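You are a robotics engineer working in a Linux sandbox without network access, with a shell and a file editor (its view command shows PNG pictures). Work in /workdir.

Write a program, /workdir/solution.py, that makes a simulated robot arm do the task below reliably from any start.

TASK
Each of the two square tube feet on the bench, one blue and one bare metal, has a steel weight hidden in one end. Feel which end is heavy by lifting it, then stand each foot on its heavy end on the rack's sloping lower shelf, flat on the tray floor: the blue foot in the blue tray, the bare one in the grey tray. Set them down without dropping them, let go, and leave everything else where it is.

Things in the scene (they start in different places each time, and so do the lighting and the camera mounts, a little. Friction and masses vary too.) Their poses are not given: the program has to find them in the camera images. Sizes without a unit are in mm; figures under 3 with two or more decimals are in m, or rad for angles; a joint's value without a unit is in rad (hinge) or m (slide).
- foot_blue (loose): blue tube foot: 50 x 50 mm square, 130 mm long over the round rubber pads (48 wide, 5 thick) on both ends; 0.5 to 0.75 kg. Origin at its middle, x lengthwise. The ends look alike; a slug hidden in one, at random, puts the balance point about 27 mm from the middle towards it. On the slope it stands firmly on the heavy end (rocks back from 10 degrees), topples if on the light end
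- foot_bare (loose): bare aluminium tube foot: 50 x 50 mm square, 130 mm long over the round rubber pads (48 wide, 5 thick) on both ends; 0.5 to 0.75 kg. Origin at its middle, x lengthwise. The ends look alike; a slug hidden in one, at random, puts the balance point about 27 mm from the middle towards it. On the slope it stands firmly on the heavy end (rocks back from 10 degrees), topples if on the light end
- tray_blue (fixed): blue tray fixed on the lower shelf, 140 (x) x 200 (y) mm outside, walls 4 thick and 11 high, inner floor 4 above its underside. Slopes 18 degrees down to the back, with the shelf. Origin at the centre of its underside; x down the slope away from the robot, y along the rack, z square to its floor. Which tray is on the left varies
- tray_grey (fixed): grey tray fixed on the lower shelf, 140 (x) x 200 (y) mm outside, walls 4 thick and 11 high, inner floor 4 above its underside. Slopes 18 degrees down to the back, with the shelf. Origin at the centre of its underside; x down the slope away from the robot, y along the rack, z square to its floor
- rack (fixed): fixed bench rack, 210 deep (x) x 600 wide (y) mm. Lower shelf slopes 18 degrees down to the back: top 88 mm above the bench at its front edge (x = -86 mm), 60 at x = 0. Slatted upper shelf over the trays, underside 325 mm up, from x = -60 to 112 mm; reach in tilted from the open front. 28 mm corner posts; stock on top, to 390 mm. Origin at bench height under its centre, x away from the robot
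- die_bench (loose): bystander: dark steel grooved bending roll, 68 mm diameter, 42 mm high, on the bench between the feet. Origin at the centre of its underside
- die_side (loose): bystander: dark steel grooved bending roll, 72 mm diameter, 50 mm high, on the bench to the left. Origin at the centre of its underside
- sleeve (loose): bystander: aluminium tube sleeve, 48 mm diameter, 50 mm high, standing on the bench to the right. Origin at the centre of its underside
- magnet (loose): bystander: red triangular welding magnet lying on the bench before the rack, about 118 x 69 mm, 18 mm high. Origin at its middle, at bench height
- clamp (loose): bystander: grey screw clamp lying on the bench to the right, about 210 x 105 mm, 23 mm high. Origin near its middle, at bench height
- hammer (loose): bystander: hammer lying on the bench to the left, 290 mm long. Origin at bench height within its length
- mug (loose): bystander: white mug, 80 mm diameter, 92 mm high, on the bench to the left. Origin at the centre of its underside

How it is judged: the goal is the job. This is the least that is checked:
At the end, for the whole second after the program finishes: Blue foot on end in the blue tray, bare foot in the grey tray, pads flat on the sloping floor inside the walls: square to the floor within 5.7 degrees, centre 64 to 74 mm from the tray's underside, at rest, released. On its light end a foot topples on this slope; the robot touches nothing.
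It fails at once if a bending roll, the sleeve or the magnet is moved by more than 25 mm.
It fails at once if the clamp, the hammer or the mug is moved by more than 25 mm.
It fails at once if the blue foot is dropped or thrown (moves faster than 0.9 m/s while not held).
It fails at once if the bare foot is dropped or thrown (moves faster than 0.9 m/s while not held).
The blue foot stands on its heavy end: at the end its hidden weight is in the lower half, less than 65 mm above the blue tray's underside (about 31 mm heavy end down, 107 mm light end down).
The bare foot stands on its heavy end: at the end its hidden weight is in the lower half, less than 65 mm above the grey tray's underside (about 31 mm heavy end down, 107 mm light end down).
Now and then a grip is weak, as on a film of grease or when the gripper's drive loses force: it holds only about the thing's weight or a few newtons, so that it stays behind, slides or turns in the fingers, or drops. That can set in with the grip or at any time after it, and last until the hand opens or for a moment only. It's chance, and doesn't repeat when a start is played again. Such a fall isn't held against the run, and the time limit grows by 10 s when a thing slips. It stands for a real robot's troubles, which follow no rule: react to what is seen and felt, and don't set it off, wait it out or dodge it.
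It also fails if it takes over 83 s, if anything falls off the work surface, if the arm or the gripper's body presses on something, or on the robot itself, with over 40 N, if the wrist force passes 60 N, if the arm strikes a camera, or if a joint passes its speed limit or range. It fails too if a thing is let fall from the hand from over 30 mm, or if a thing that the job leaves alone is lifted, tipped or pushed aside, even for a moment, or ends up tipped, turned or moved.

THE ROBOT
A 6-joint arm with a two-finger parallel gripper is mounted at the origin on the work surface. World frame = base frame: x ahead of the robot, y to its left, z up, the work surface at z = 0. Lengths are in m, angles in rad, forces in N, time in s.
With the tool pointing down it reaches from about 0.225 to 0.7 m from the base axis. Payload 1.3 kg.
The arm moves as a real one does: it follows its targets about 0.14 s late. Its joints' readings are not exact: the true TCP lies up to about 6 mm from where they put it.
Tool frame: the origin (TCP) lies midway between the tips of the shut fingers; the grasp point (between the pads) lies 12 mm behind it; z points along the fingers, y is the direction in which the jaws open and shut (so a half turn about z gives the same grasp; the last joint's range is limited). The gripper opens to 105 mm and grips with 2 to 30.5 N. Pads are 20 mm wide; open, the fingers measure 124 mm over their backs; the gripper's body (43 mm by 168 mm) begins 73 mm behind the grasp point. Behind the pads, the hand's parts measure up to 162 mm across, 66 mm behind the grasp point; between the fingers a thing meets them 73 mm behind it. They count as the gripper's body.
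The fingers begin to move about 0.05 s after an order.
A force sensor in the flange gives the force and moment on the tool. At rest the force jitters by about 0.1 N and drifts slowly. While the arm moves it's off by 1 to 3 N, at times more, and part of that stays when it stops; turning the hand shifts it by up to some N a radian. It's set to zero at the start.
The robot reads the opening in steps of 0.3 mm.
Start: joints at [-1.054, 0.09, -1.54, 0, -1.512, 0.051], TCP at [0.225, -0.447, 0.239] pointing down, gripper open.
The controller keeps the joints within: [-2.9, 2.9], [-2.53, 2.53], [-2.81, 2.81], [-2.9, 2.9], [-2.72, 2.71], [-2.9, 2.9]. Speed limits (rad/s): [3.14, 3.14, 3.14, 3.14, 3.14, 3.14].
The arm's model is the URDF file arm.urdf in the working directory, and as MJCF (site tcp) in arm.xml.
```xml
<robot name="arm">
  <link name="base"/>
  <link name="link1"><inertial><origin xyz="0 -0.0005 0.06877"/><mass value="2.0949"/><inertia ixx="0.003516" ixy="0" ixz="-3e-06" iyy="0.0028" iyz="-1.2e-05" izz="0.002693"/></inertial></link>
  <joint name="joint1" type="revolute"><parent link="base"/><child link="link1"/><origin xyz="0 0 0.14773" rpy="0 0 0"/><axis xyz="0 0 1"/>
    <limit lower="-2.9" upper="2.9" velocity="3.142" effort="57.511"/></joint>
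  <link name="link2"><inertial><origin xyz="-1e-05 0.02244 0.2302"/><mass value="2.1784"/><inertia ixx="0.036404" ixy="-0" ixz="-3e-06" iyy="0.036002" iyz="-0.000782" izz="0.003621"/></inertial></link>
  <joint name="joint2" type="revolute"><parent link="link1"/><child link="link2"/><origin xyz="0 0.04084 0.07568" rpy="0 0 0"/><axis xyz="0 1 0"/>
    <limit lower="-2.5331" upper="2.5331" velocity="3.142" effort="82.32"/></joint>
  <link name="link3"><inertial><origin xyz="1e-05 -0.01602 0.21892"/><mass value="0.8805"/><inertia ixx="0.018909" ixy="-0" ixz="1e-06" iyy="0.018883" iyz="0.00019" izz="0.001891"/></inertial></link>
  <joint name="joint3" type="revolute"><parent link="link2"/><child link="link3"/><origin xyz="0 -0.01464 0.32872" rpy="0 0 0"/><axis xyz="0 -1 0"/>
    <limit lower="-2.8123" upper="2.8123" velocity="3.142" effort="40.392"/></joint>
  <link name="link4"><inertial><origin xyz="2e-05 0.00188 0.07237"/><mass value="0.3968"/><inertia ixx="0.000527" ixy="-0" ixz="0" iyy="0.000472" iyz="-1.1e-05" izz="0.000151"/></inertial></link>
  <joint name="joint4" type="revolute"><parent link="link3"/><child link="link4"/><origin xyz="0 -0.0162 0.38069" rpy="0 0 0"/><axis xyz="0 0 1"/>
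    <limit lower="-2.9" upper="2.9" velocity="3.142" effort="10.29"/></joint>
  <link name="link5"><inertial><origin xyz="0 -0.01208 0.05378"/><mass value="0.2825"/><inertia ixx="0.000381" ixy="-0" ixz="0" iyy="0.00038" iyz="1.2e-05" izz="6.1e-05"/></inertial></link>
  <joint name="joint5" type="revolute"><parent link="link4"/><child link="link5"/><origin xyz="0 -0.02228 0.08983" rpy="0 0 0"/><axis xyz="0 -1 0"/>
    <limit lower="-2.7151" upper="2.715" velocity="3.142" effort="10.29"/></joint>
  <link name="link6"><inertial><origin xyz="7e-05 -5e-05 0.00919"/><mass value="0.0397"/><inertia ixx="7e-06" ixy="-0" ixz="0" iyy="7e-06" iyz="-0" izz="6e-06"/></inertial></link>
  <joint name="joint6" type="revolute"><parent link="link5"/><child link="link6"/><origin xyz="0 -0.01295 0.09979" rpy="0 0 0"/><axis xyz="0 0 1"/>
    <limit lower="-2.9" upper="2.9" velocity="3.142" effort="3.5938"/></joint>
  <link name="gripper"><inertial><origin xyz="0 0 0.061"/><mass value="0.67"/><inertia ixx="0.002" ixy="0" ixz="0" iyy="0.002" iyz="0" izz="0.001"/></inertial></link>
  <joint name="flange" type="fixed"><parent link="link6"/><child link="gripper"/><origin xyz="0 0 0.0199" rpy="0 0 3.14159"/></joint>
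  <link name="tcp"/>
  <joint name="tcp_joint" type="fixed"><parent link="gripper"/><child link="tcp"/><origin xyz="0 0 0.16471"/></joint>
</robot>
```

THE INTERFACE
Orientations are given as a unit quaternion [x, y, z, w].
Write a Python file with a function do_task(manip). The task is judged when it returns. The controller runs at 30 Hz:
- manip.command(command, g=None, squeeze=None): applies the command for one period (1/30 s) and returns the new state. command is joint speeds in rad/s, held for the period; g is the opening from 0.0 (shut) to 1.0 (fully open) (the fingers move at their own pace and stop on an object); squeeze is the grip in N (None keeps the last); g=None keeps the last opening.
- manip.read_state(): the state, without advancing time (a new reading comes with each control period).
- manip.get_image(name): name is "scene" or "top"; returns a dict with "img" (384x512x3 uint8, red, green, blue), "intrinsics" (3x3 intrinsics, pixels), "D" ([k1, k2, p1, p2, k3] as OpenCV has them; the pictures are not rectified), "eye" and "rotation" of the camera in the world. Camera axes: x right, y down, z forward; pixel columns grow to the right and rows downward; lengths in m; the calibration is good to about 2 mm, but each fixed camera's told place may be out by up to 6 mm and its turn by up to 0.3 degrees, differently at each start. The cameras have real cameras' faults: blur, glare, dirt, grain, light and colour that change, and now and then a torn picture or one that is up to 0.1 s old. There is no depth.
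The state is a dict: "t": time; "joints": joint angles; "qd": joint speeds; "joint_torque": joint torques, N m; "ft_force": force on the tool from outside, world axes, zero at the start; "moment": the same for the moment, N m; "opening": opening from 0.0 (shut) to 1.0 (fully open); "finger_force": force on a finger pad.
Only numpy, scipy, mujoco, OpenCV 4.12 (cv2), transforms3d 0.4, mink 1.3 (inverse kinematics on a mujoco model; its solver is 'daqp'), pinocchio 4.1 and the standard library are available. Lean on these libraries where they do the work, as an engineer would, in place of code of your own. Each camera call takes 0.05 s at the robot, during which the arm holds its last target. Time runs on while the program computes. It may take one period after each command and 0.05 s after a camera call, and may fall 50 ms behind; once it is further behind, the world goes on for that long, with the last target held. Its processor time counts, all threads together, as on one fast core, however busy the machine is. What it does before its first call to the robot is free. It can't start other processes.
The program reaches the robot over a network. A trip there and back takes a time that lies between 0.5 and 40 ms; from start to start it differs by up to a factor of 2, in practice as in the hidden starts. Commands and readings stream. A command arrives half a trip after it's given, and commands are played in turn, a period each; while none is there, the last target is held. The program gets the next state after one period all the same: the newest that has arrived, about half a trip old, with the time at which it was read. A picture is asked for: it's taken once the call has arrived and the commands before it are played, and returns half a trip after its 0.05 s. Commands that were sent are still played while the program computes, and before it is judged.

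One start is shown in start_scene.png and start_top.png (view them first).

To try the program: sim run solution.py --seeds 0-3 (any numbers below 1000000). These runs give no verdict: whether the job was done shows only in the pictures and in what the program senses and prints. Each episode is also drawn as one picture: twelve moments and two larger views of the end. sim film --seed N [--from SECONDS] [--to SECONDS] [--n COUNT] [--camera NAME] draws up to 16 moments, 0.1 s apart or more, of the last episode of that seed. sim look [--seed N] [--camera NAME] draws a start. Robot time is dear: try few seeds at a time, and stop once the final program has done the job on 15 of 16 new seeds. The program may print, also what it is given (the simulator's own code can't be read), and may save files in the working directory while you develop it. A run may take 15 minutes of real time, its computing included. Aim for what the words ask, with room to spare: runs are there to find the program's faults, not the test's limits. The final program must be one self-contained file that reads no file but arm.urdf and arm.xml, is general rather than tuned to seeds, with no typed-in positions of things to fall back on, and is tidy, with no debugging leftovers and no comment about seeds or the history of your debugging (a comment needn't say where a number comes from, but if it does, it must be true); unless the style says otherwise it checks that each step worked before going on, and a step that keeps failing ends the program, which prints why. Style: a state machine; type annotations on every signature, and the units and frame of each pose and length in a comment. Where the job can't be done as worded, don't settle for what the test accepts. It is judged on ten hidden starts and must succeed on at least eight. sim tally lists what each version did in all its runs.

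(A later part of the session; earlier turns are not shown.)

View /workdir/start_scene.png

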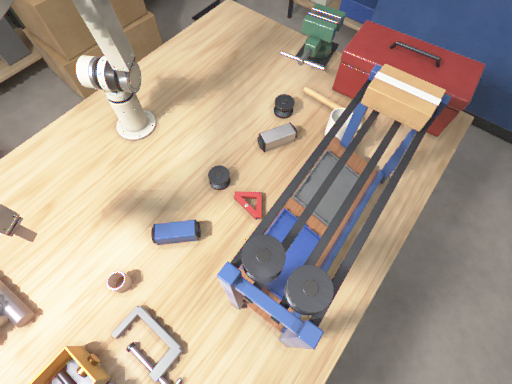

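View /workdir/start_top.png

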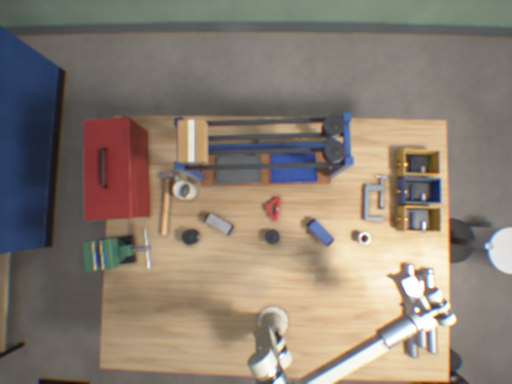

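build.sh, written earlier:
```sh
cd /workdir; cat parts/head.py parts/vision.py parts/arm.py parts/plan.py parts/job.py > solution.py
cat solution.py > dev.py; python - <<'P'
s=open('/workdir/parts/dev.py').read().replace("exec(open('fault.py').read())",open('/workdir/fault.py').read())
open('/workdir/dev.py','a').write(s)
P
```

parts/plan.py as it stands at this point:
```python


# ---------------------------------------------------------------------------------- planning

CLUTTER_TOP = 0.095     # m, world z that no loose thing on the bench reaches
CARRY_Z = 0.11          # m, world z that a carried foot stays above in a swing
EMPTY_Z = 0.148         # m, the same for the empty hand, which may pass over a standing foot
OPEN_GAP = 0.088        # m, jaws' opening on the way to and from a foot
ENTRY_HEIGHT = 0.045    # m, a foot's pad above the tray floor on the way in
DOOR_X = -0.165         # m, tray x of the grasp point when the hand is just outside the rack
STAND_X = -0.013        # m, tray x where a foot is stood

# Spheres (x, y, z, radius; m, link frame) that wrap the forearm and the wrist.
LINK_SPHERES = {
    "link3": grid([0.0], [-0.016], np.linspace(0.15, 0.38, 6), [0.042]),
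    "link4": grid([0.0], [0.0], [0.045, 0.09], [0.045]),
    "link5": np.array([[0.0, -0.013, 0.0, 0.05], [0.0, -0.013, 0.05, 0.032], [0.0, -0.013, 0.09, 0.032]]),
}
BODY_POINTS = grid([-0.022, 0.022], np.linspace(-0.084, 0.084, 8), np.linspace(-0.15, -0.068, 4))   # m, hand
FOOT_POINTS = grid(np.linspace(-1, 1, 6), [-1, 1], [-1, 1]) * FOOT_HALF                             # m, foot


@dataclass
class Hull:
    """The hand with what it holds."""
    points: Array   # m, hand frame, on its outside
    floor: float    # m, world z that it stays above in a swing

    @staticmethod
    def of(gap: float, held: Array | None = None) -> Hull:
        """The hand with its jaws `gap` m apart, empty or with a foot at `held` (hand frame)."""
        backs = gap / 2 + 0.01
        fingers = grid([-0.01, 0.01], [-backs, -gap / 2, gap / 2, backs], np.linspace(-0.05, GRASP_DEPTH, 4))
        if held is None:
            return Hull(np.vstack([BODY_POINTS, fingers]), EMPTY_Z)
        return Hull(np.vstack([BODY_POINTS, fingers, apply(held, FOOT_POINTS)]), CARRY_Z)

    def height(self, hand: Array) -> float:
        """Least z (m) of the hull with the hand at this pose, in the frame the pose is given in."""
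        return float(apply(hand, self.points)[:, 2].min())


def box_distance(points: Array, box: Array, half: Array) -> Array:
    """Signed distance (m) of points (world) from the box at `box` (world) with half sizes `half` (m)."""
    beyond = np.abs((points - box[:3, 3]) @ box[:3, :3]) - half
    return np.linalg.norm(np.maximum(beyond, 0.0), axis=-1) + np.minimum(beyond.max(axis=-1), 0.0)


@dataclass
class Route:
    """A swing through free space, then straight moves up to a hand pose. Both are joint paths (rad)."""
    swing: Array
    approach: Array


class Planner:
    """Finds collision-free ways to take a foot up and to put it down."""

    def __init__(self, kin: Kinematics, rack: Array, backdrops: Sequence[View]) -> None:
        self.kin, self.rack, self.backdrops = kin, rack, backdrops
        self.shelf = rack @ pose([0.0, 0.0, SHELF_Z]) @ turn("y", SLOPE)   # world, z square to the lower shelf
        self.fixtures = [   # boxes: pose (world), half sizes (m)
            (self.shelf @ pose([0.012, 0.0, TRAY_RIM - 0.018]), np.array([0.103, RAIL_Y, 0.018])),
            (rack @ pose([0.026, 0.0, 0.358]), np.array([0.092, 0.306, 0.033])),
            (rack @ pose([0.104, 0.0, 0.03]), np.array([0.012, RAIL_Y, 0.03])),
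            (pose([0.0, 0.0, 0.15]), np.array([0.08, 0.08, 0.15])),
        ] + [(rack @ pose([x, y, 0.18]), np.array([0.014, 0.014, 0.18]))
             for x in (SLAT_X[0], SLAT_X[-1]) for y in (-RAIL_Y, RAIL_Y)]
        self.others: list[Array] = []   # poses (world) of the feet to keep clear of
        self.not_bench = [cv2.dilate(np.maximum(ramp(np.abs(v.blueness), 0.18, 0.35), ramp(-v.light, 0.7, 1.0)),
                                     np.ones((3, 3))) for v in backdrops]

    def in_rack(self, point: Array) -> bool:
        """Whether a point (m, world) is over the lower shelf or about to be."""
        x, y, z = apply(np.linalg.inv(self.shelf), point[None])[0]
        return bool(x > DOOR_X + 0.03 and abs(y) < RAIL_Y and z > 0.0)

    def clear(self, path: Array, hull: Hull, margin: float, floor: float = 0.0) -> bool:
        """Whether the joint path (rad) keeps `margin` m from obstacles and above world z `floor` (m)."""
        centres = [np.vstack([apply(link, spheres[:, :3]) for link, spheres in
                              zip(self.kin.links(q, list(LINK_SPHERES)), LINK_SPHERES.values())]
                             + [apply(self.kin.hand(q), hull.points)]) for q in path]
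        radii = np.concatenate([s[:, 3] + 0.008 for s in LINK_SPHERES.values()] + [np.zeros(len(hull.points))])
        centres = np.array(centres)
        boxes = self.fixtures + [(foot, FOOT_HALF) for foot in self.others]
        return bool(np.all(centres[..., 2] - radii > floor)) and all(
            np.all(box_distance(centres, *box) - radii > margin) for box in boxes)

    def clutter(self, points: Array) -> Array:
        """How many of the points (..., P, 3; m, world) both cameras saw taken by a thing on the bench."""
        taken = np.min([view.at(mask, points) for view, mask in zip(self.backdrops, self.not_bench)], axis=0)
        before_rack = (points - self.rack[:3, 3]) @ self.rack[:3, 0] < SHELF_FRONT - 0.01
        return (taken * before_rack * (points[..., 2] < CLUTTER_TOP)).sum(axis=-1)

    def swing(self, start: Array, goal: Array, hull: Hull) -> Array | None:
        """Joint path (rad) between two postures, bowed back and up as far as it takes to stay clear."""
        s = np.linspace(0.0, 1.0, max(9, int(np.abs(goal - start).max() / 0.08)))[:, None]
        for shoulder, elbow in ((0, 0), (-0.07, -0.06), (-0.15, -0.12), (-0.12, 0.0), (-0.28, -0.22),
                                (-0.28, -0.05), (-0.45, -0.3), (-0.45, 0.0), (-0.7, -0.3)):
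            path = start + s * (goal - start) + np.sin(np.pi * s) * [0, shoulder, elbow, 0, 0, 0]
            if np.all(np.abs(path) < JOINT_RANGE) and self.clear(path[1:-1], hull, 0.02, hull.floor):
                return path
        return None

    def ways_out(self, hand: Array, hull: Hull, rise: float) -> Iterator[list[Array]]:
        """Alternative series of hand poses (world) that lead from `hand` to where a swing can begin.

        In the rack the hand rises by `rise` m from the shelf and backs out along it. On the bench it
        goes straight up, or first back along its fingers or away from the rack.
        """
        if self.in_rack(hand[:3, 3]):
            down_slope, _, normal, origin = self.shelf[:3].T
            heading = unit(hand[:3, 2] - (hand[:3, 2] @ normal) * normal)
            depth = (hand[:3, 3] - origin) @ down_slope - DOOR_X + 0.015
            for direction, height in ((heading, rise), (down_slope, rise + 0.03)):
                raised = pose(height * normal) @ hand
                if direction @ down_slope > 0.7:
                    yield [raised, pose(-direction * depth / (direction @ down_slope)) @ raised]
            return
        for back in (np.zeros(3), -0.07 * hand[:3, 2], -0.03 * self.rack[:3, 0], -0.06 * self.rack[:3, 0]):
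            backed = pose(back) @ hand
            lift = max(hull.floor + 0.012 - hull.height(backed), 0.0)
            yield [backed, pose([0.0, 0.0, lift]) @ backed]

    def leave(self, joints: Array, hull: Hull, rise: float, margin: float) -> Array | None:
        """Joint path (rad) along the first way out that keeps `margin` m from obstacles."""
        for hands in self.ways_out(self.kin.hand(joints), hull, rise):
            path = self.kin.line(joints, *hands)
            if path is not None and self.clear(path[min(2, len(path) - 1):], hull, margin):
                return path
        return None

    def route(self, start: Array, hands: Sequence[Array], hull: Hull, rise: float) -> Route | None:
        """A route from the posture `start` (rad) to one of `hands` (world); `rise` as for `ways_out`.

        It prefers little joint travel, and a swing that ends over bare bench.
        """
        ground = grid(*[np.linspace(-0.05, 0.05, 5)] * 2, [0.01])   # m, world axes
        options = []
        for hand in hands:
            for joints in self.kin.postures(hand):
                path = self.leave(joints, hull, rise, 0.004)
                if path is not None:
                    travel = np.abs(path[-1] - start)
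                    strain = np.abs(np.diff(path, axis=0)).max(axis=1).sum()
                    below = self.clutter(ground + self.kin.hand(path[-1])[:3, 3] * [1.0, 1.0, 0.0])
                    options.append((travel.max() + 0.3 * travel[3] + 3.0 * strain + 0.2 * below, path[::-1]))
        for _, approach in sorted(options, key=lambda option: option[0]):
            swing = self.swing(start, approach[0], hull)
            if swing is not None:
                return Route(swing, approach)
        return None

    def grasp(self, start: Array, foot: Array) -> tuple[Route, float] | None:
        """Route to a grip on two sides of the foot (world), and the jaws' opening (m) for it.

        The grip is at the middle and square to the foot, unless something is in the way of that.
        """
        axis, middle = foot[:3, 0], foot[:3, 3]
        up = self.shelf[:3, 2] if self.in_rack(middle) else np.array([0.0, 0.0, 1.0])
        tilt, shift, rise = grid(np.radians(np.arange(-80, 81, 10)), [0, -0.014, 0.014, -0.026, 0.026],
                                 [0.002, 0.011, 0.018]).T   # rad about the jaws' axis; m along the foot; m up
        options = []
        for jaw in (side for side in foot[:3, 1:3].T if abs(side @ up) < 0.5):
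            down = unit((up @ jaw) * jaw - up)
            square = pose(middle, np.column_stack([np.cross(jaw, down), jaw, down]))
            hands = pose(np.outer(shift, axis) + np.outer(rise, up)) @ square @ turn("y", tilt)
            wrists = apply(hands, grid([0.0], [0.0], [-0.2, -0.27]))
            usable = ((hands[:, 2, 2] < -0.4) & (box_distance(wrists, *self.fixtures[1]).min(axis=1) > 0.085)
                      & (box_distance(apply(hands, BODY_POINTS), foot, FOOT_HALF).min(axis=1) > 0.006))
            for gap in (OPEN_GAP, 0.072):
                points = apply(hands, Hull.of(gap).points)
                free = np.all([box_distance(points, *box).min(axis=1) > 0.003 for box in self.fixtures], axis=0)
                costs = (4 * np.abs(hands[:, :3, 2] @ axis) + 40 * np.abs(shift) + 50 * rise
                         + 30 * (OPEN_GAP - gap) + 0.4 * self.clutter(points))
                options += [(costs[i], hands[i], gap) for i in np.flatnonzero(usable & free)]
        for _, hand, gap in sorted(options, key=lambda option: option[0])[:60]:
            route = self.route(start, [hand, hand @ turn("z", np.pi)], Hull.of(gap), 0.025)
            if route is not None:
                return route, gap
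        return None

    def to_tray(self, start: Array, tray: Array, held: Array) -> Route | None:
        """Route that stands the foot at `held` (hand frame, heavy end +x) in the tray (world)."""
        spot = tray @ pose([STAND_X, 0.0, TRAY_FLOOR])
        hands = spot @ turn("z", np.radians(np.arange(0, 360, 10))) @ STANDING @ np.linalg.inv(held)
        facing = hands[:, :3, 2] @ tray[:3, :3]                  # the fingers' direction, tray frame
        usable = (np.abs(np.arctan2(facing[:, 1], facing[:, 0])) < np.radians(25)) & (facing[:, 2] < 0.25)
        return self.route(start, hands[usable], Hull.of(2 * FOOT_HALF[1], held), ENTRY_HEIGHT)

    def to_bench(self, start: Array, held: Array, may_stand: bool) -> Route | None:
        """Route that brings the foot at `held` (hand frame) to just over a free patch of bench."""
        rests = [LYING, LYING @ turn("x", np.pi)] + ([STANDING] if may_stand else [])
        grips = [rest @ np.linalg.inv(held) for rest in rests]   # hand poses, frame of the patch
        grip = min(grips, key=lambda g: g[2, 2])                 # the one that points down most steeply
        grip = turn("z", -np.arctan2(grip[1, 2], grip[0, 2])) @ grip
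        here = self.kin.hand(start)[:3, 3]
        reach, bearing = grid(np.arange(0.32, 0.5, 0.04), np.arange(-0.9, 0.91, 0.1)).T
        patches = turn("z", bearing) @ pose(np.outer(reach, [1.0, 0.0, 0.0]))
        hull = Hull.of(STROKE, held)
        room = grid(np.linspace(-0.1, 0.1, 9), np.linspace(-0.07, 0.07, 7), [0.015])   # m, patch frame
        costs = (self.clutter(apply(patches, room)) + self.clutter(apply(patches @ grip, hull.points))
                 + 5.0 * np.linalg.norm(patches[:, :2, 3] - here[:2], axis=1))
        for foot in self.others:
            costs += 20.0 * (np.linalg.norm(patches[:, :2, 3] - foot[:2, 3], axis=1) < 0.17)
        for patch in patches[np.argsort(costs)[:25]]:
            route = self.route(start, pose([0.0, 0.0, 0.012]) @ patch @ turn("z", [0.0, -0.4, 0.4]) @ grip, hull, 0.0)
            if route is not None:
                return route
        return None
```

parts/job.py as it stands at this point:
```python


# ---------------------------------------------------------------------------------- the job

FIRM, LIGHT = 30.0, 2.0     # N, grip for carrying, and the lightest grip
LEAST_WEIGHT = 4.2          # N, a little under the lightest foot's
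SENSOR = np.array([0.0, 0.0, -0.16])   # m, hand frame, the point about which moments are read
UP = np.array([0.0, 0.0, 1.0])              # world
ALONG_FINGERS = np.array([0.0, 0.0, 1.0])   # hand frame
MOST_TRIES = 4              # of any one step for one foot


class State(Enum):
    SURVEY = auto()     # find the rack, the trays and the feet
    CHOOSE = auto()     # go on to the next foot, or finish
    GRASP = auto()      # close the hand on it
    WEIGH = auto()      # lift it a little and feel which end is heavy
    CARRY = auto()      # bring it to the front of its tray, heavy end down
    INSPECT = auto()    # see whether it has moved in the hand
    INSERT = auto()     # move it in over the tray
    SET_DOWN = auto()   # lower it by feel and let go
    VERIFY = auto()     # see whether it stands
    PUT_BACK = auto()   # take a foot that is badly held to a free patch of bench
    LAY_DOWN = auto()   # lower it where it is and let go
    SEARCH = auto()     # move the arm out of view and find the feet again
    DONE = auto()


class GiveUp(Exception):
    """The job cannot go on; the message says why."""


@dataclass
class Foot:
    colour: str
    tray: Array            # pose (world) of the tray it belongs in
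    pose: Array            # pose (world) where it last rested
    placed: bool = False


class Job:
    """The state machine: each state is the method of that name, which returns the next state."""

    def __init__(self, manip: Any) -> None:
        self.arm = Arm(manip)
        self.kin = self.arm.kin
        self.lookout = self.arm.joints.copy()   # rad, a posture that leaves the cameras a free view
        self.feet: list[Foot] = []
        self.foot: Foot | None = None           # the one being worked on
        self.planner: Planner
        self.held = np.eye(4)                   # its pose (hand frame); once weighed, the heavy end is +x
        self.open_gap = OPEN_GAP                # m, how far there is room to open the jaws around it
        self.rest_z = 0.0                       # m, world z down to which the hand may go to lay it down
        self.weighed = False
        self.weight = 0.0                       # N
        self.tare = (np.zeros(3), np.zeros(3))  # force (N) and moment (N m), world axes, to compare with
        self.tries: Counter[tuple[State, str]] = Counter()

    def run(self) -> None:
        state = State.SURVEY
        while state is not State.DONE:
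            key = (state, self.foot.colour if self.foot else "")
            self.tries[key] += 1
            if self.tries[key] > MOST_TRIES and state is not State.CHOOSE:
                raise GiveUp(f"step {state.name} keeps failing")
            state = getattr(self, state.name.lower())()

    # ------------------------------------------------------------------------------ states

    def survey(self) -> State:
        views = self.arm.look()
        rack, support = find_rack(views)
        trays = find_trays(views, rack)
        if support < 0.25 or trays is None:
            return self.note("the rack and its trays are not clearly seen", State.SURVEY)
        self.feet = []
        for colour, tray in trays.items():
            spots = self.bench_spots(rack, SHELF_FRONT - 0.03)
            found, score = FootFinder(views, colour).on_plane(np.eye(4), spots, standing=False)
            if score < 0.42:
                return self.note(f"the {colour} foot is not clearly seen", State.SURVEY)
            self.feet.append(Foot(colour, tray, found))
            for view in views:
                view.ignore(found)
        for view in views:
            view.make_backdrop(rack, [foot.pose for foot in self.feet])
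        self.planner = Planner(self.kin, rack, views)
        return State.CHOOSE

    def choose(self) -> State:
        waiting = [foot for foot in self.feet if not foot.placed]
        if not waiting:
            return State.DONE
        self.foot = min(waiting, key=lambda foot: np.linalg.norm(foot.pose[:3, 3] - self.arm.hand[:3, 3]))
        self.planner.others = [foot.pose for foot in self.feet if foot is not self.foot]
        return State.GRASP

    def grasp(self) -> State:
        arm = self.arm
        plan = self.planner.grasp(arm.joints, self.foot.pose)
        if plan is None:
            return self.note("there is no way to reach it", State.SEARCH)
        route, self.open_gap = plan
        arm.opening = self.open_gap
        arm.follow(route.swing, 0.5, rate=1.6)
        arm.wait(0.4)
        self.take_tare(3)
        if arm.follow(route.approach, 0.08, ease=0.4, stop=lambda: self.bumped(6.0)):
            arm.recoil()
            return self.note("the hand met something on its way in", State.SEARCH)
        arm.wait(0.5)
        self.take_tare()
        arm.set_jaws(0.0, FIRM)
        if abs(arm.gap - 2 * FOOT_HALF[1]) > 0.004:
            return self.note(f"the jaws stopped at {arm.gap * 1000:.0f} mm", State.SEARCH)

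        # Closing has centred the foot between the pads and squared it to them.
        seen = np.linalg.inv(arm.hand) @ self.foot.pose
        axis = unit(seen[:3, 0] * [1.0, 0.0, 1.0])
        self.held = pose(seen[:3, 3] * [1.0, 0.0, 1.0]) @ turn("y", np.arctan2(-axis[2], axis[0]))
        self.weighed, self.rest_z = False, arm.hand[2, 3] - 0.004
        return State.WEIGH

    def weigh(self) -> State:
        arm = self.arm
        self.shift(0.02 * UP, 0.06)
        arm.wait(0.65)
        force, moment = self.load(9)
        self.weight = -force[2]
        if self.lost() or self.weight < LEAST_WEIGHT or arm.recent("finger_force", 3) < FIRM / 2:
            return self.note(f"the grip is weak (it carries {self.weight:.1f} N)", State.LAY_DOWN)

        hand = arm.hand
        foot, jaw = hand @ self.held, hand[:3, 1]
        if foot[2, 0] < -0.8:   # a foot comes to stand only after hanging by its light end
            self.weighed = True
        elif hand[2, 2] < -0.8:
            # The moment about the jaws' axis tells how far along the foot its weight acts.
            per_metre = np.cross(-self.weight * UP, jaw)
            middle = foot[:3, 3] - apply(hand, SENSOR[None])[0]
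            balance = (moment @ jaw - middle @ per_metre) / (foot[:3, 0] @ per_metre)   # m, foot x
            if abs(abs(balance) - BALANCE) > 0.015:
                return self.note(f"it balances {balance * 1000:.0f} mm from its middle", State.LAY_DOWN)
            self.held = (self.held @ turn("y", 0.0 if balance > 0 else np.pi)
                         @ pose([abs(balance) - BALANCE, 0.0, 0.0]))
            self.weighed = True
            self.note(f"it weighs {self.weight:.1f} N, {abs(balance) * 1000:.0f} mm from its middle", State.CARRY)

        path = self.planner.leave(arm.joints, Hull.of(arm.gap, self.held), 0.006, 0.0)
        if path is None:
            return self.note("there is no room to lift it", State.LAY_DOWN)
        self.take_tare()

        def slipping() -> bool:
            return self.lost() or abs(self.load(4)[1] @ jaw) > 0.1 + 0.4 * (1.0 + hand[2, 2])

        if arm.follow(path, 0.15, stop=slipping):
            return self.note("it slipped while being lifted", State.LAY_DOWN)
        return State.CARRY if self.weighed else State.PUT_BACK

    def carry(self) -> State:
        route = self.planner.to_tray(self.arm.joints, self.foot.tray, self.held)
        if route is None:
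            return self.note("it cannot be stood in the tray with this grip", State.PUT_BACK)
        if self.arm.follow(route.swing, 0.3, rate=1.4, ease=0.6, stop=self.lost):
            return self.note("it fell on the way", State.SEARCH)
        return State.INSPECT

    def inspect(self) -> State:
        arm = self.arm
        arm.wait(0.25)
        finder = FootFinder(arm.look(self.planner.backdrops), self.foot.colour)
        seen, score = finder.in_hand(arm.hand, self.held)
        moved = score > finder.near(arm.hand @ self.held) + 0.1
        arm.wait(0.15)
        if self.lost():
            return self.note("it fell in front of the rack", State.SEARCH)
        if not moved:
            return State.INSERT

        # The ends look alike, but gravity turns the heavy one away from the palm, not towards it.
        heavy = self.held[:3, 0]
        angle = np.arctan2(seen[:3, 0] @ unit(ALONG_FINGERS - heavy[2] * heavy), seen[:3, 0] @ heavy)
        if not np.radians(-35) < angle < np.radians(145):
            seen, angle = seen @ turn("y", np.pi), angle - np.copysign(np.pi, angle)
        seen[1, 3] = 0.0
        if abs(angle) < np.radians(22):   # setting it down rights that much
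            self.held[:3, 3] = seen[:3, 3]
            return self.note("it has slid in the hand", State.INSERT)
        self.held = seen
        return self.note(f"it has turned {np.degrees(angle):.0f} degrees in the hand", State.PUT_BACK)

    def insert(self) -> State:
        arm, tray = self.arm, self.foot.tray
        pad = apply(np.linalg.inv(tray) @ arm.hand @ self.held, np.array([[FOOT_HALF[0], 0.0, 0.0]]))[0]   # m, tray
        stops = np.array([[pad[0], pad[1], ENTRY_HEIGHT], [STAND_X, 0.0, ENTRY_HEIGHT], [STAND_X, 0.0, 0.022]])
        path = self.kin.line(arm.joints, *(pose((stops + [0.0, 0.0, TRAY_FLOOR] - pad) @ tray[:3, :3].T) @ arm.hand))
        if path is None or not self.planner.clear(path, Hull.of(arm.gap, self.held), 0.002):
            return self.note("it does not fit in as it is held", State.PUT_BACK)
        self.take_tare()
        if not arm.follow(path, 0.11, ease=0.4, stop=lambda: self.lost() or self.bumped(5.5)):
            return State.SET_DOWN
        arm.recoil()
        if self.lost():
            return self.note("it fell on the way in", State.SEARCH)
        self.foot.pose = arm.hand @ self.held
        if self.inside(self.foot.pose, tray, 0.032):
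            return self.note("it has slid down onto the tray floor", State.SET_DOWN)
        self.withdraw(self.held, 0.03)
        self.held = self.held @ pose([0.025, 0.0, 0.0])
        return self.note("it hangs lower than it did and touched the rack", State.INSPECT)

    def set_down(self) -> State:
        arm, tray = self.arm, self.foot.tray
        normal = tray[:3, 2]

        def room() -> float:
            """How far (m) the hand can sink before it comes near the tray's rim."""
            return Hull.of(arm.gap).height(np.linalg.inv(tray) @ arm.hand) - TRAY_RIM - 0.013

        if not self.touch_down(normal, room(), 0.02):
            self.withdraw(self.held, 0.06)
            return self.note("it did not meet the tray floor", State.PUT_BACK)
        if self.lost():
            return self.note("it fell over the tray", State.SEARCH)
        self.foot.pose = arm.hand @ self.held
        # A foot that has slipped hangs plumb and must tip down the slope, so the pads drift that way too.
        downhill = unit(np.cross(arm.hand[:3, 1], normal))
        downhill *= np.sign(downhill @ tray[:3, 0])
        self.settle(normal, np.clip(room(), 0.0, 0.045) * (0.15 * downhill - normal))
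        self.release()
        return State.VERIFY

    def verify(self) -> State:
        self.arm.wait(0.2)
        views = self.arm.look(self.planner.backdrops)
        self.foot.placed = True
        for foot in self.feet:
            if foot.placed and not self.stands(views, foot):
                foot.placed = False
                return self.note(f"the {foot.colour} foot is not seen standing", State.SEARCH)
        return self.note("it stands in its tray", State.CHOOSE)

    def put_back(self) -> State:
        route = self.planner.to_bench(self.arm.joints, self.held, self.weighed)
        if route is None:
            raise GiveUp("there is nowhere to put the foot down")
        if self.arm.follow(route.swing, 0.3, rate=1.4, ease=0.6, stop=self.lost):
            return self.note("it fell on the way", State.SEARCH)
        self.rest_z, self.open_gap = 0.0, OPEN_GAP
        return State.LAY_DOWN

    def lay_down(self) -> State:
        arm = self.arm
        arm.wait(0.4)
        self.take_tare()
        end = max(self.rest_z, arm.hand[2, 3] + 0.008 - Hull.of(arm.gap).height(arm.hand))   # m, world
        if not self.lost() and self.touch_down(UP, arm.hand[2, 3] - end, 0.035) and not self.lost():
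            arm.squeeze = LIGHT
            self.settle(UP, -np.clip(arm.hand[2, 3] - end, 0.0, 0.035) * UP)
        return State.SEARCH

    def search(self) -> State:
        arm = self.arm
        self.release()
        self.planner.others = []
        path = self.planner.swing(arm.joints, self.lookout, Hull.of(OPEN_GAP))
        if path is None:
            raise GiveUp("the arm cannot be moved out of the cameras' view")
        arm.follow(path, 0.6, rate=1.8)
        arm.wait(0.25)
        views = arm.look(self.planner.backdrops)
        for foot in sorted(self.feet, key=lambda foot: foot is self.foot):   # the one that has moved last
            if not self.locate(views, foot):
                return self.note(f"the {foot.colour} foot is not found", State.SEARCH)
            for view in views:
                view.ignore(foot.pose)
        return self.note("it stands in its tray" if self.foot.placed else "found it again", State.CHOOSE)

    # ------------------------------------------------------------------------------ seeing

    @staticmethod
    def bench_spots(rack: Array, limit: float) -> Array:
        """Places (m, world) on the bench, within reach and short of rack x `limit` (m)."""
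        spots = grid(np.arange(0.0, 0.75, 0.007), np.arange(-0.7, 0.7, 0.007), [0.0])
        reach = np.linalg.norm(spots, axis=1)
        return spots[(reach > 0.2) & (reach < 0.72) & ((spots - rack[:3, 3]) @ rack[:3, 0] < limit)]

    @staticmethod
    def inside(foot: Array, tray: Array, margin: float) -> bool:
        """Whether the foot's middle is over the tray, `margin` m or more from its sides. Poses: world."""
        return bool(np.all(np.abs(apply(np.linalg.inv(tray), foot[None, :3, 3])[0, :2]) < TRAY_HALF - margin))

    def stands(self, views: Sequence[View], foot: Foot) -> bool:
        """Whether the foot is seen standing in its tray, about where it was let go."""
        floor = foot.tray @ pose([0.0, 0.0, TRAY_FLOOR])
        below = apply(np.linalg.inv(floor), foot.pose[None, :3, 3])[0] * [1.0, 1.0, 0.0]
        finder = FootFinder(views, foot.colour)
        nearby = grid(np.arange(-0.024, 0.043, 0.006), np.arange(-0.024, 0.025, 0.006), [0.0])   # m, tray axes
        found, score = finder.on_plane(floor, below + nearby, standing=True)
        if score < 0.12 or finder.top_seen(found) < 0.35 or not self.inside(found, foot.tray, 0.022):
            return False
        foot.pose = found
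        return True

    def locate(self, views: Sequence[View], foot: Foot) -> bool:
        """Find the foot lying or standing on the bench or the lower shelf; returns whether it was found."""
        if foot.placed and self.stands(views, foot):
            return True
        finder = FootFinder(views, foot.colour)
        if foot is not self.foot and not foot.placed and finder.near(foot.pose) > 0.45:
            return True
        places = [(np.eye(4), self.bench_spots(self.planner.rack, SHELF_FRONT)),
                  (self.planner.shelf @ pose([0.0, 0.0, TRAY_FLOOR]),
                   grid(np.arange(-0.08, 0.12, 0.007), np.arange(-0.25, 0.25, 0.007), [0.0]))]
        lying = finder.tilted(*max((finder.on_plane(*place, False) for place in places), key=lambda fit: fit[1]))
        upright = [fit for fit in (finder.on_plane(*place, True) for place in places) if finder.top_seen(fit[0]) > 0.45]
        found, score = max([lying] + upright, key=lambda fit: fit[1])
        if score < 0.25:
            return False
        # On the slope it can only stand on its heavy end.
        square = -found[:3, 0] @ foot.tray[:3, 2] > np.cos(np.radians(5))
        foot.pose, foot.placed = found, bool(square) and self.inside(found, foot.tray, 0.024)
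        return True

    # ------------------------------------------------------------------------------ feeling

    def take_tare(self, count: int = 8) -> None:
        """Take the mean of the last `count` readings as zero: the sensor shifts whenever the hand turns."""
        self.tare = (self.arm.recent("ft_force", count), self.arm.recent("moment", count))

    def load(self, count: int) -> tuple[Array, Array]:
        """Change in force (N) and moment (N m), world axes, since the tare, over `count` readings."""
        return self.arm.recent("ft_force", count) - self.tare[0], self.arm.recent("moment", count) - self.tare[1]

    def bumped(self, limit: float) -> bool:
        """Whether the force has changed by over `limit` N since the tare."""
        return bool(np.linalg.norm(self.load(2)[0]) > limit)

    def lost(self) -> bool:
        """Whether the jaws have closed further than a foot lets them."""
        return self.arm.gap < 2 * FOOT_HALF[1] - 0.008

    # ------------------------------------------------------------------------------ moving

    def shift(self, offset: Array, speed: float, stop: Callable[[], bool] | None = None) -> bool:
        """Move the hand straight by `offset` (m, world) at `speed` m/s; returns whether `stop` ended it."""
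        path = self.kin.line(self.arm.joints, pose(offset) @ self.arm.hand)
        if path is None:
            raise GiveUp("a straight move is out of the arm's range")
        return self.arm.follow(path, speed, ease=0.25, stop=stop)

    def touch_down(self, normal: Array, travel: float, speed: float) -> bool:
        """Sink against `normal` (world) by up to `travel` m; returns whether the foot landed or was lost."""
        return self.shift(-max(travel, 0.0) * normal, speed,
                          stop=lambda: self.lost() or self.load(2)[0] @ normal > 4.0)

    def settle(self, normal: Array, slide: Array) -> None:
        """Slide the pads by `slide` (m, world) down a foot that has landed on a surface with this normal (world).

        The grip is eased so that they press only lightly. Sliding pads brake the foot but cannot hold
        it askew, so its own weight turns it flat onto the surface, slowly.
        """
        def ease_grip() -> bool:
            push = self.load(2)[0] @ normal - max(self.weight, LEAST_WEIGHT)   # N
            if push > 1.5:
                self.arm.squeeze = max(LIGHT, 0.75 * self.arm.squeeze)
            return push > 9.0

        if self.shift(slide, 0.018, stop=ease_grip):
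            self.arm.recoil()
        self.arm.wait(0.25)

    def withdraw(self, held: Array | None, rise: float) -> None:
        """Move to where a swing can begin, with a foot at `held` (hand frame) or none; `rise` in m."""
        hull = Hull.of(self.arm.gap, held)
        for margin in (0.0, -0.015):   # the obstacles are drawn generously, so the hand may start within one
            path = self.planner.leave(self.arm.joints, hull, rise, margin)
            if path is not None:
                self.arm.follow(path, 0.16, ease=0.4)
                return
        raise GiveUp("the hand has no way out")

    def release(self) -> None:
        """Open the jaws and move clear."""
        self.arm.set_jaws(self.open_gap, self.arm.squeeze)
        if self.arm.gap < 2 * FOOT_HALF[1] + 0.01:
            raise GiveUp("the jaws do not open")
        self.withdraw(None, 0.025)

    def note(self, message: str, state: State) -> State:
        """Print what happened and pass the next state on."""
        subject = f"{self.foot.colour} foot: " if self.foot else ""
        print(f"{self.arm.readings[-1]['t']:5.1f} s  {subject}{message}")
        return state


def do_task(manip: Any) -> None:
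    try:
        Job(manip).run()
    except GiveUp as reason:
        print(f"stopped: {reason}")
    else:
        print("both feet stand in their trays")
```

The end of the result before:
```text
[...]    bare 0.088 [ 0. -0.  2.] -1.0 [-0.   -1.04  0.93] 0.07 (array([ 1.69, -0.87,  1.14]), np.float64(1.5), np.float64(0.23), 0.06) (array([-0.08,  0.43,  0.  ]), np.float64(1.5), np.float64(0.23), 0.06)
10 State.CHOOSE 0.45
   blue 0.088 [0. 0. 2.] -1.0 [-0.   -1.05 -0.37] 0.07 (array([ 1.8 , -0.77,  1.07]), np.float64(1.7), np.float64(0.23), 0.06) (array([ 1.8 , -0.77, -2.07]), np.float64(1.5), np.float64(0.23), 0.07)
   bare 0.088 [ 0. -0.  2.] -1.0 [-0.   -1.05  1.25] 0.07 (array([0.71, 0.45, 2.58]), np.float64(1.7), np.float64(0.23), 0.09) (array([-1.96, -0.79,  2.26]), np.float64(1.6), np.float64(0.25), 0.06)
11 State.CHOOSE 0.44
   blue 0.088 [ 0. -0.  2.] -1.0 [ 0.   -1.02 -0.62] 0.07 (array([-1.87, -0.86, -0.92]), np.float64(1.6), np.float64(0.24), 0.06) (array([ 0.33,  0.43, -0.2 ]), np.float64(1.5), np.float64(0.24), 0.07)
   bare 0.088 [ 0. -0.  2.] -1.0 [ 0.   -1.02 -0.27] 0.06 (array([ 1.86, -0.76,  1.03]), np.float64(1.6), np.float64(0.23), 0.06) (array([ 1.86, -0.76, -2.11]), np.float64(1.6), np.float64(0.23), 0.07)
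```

```bash
cd /workdir; python - <<'E'
def rep(a,b):
    global s
    assert s.count(a)==1,(a,s.count(a))
    s=s.replace(a,b)
s=open('parts/plan.py').read()
rep('''                    options.append((travel.max() + 0.3 * travel[3] + 3.0 * strain + 0.2 * below, path[::-1]))''','''                    cramped = np.maximum(np.abs(path) - JOINT_RANGE + 0.3, 0.0)[:, 3:].max()
                    cost = travel.max() + 0.3 * travel[3] + 3.0 * strain + 0.2 * below + 12.0 * cramped
                    options.append((cost, path[::-1]))''')
rep("It prefers little joint travel, and a swing that ends over bare bench.","It prefers little joint travel, range to spare in the wrist, and a swing that ends over bare bench.")
open('parts/plan.py','w').write(s)
s=open('parts/job.py').read()
rep('''        path = self.planner.leave(arm.joints, Hull.of(arm.gap, self.held), 0.006, 0.0)
''','''        path = self.way_out(self.held, 0.006)
''')
a=s.index('    def withdraw('); b=s.index('    def release(')
s=s[:a]+'''    def way_out(self, held: Array | None, rise: float) -> Array | None:
        """Joint path (rad) to where a swing can begin, with a foot at `held` (hand frame) or none; `rise` in m."""
        for margin in (0.0, -0.015):   # the obstacles are drawn generously, so the hand may start within one
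            path = self.planner.leave(self.arm.joints, Hull.of(self.arm.gap, held), rise, margin)
            if path is not None:
                return path
        return None

    def withdraw(self, held: Array | None, rise: float) -> None:
        """Follow that path; `held` in the hand frame, `rise` in m."""
        path = self.way_out(held, rise)
        if path is None:
            raise GiveUp("the hand has no way out")
        self.arm.follow(path, 0.16, ease=0.4)

'''+s[b:]
open('parts/job.py','w').write(s)
E
cat > fault.py <<'E'
FAULT={'87140294':[('carry',1,0.3,0.15,4.),('insert',2,1.6,99,2.5)],'63754000':[('carry',1,0.6,0.12,4.)],'09823807':[('carry',1,1.3,99,4.)]}
E
sh build.sh; OPENBLAS_NUM_THREADS=1 python d6.py | grep -e NO -e None;  sim run dev.py --seeds 12-14 | grep -v -e "fit search" -e top_seen
```

```text
rail NO LEAVE
tray lie 0.0 NO LEAVE
wrong tray 0.7 NO GRASP 0.84
lie 0.58 0.5 NO LEAVE
lie 0.58 1.5 NO GRASP 0.05
lie 0.60 0.0 NO LEAVE
lie 0.60 0.5 NO LEAVE
lie 0.60 1.0 NO GRASP 0.05
lie 0.60 1.5 NO GRASP 0.05
seed 12: ran (77.44 s, 2.27 s of it while the program computed)
  peaks (forces smoothed over 0.04 s; joint_speed as a share of its limit): {'wrist_N': 12.64, 'joint_speed': 0.57}
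  printed:
    tag 87140294
          fit survey [0.427 0.217 0.025] [-0.98  0.2   0.  ] 0.67
          fit survey [ 0.459 -0.243  0.025] [0.51 0.86 0.  ] 0.63
      7.1 s  bare foot: it weighs 7.4 N, 26 mm from its middle
       INJECT ('carry', 1, 0.3, 0.15, 4.0) 8.62
          in_hand [0.013 0.003 0.021] -71.2 0.63
           near 0.19
     11.7 s  bare foot: it has turned 71 degrees in the hand
          settle h -211.6 travel 0.035 push [ 5.   3.7  3.2  3.9  4.   4.4  4.1  3.9  3.7  4.3  3.6 10.6  4.9  2.8
      3.5] ff [30.  2.  2.  2.  2.  2.  2.  2.  2.]
           near 0.68
           tilted (array([0.234, 0.309, 0.059]), array([-0.49,  0.55, -0.68]), 0.4)
     24.1 s  bare foot: found it again
     31.9 s  blue foot: it weighs 6.1 N, 17 mm from its middle
          in_hand [0.024 0.    0.005] -0.4 0.55
           near 0.54
          settle h 7.6 travel 0.013 push [-0.1  4.2  6.2  3.5  3.3  3.5  3.5  3.8] ff [30.  9.  2.  2.  2.]
          fit verify [ 0.692 -0.066  0.135] [-0.31  0.02 -0.95] 0.43
     43.0 s  blue foot: it stands in its tray
     49.2 s  bare foot: the jaws stopped at 1 mm
           tilted (array([0.238, 0.304, 0.064]), array([-0.49,  0.55, -0.68]), 0.4)
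     53.5 s  bare foot: found it again
     60.1 s  bare foot: the jaws stopped at 1 mm
           tilted (array([0.234, 0.309, 0.059]), array([-0.49,  0.55, -0.68]), 0.4)
     64.2 s  bare foot: found it again
     70.9 s  bare foot: the jaws stopped at 1 mm
           tilted (array([0.234, 0.308, 0.06 ]), array([-0.5 ,  0.54, -0.68]), 0.39)
     75.2 s  bare foot: found it again
    GIVEUP step GRASP keeps failing
    survey@0.0 choose@0.0 grasp@0.0 weigh@5.8 carry@8.3 inspect@10.7 put_back@11.7 lay_down@13.5 search@20.2 choose@24.1 grasp@24.1 weigh@30.6 carry@33.1 inspect@35.2 insert@36.1 set_down@38.2 verify@42.8 choose@43.0 grasp@43.0 search@49.2 choose@53.5 grasp@53.5 search@60.1 choose@64.2 grasp@64.2 search@70.9 choose@75.2
seed 13: ran (15.25 s, 0.43 s of it while the program computed)
  peaks (forces smoothed over 0.04 s; joint_speed as a share of its limit): {'wrist_N': 8.62, 'joint_speed': 0.49}
  printed:
    tag 63754000
          fit survey [0.435 0.255 0.025] [1.   0.08 0.  ] 0.66
          fit survey [ 0.415 -0.195  0.025] [0.04 1.   0.  ] 0.6
      6.9 s  bare foot: it weighs 6.3 N, 21 mm from its middle
       INJECT ('carry', 1, 0.6, 0.12, 4.0) 8.72
          in_hand [0.007 0.005 0.007] -59.1 0.61
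           near 0.28
     11.8 s  bare foot: it has turned 59 degrees in the hand
    GIVEUP a straight move is out of the arm's range
    survey@0.0 choose@0.0 grasp@0.0 weigh@5.6 carry@8.1 inspect@10.7 put_back@11.8 lay_down@13.5
seed 14: ran (41.6 s, 0.72 s of it while the program computed)
  peaks (forces smoothed over 0.04 s; joint_speed as a share of its limit): {'wrist_N': 7.82, 'joint_speed': 0.5}
  printed:
    tag 09823807
          fit survey [ 0.442 -0.178  0.025] [0.12 0.99 0.  ] 0.61
          fit survey [0.444 0.219 0.025] [-0.97  0.24  0.  ] 0.65
      7.0 s  blue foot: it weighs 6.4 N, 24 mm from its middle
       INJECT ('carry', 1, 1.3, 99, 4.0) 9.54
          in_hand [0.027 0.006 0.004] -15.0 0.61
           near 0.46
     11.6 s  blue foot: it has slid in the hand
          settle h -0.0 travel 0.038 push [-0.7  2.8  6.   2.8  2.   1.2  1.2  2.4  3.8  2.9  2.2  2.7  2.9  2.5
      2.4  3. ] ff [4. 4. 2. 2. 2. 2. 2. 2. 2. 2.]
          fit verify [0.709 0.11  0.131] [-0.31 -0.02 -0.95] 0.6
     20.5 s  blue foot: it stands in its tray
     27.7 s  bare foot: it weighs 7.1 N, 29 mm from its middle
          in_hand [ 0.008  0.001 -0.001] 0.4 0.54
           near 0.53
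          settle h 4.6 travel 0.022 push [-1.6  2.6  6.6  3.   3.5  3.9  3.7  3.6  3.4  3.4  3.9] ff [30. 12.  2.  2.  2.  2.  2.]
          fit verify [0.71  0.11  0.131] [-0.31 -0.02 -0.95] 0.6
          fit verify [ 0.705 -0.122  0.136] [-0.31 -0.02 -0.95] 0.62
     39.6 s  bare foot: it stands in its tray
    DONE
    survey@0.0 choose@0.0 grasp@0.0 weigh@5.8 carry@8.2 inspect@10.5 insert@11.6 set_down@13.8 verify@20.3 choose@20.5 grasp@20.5 weigh@26.5 carry@28.9 inspect@31.1 insert@32.1 set_down@34.1 verify@39.4 choose@39.6
seed 12 drawn, picture: /workdir/pics/film_32_12.png
seed 13 drawn, picture: /workdir/pics/film_32_13.png
seed 14 drawn, picture: /workdir/pics/film_32_14.png
3 run
```

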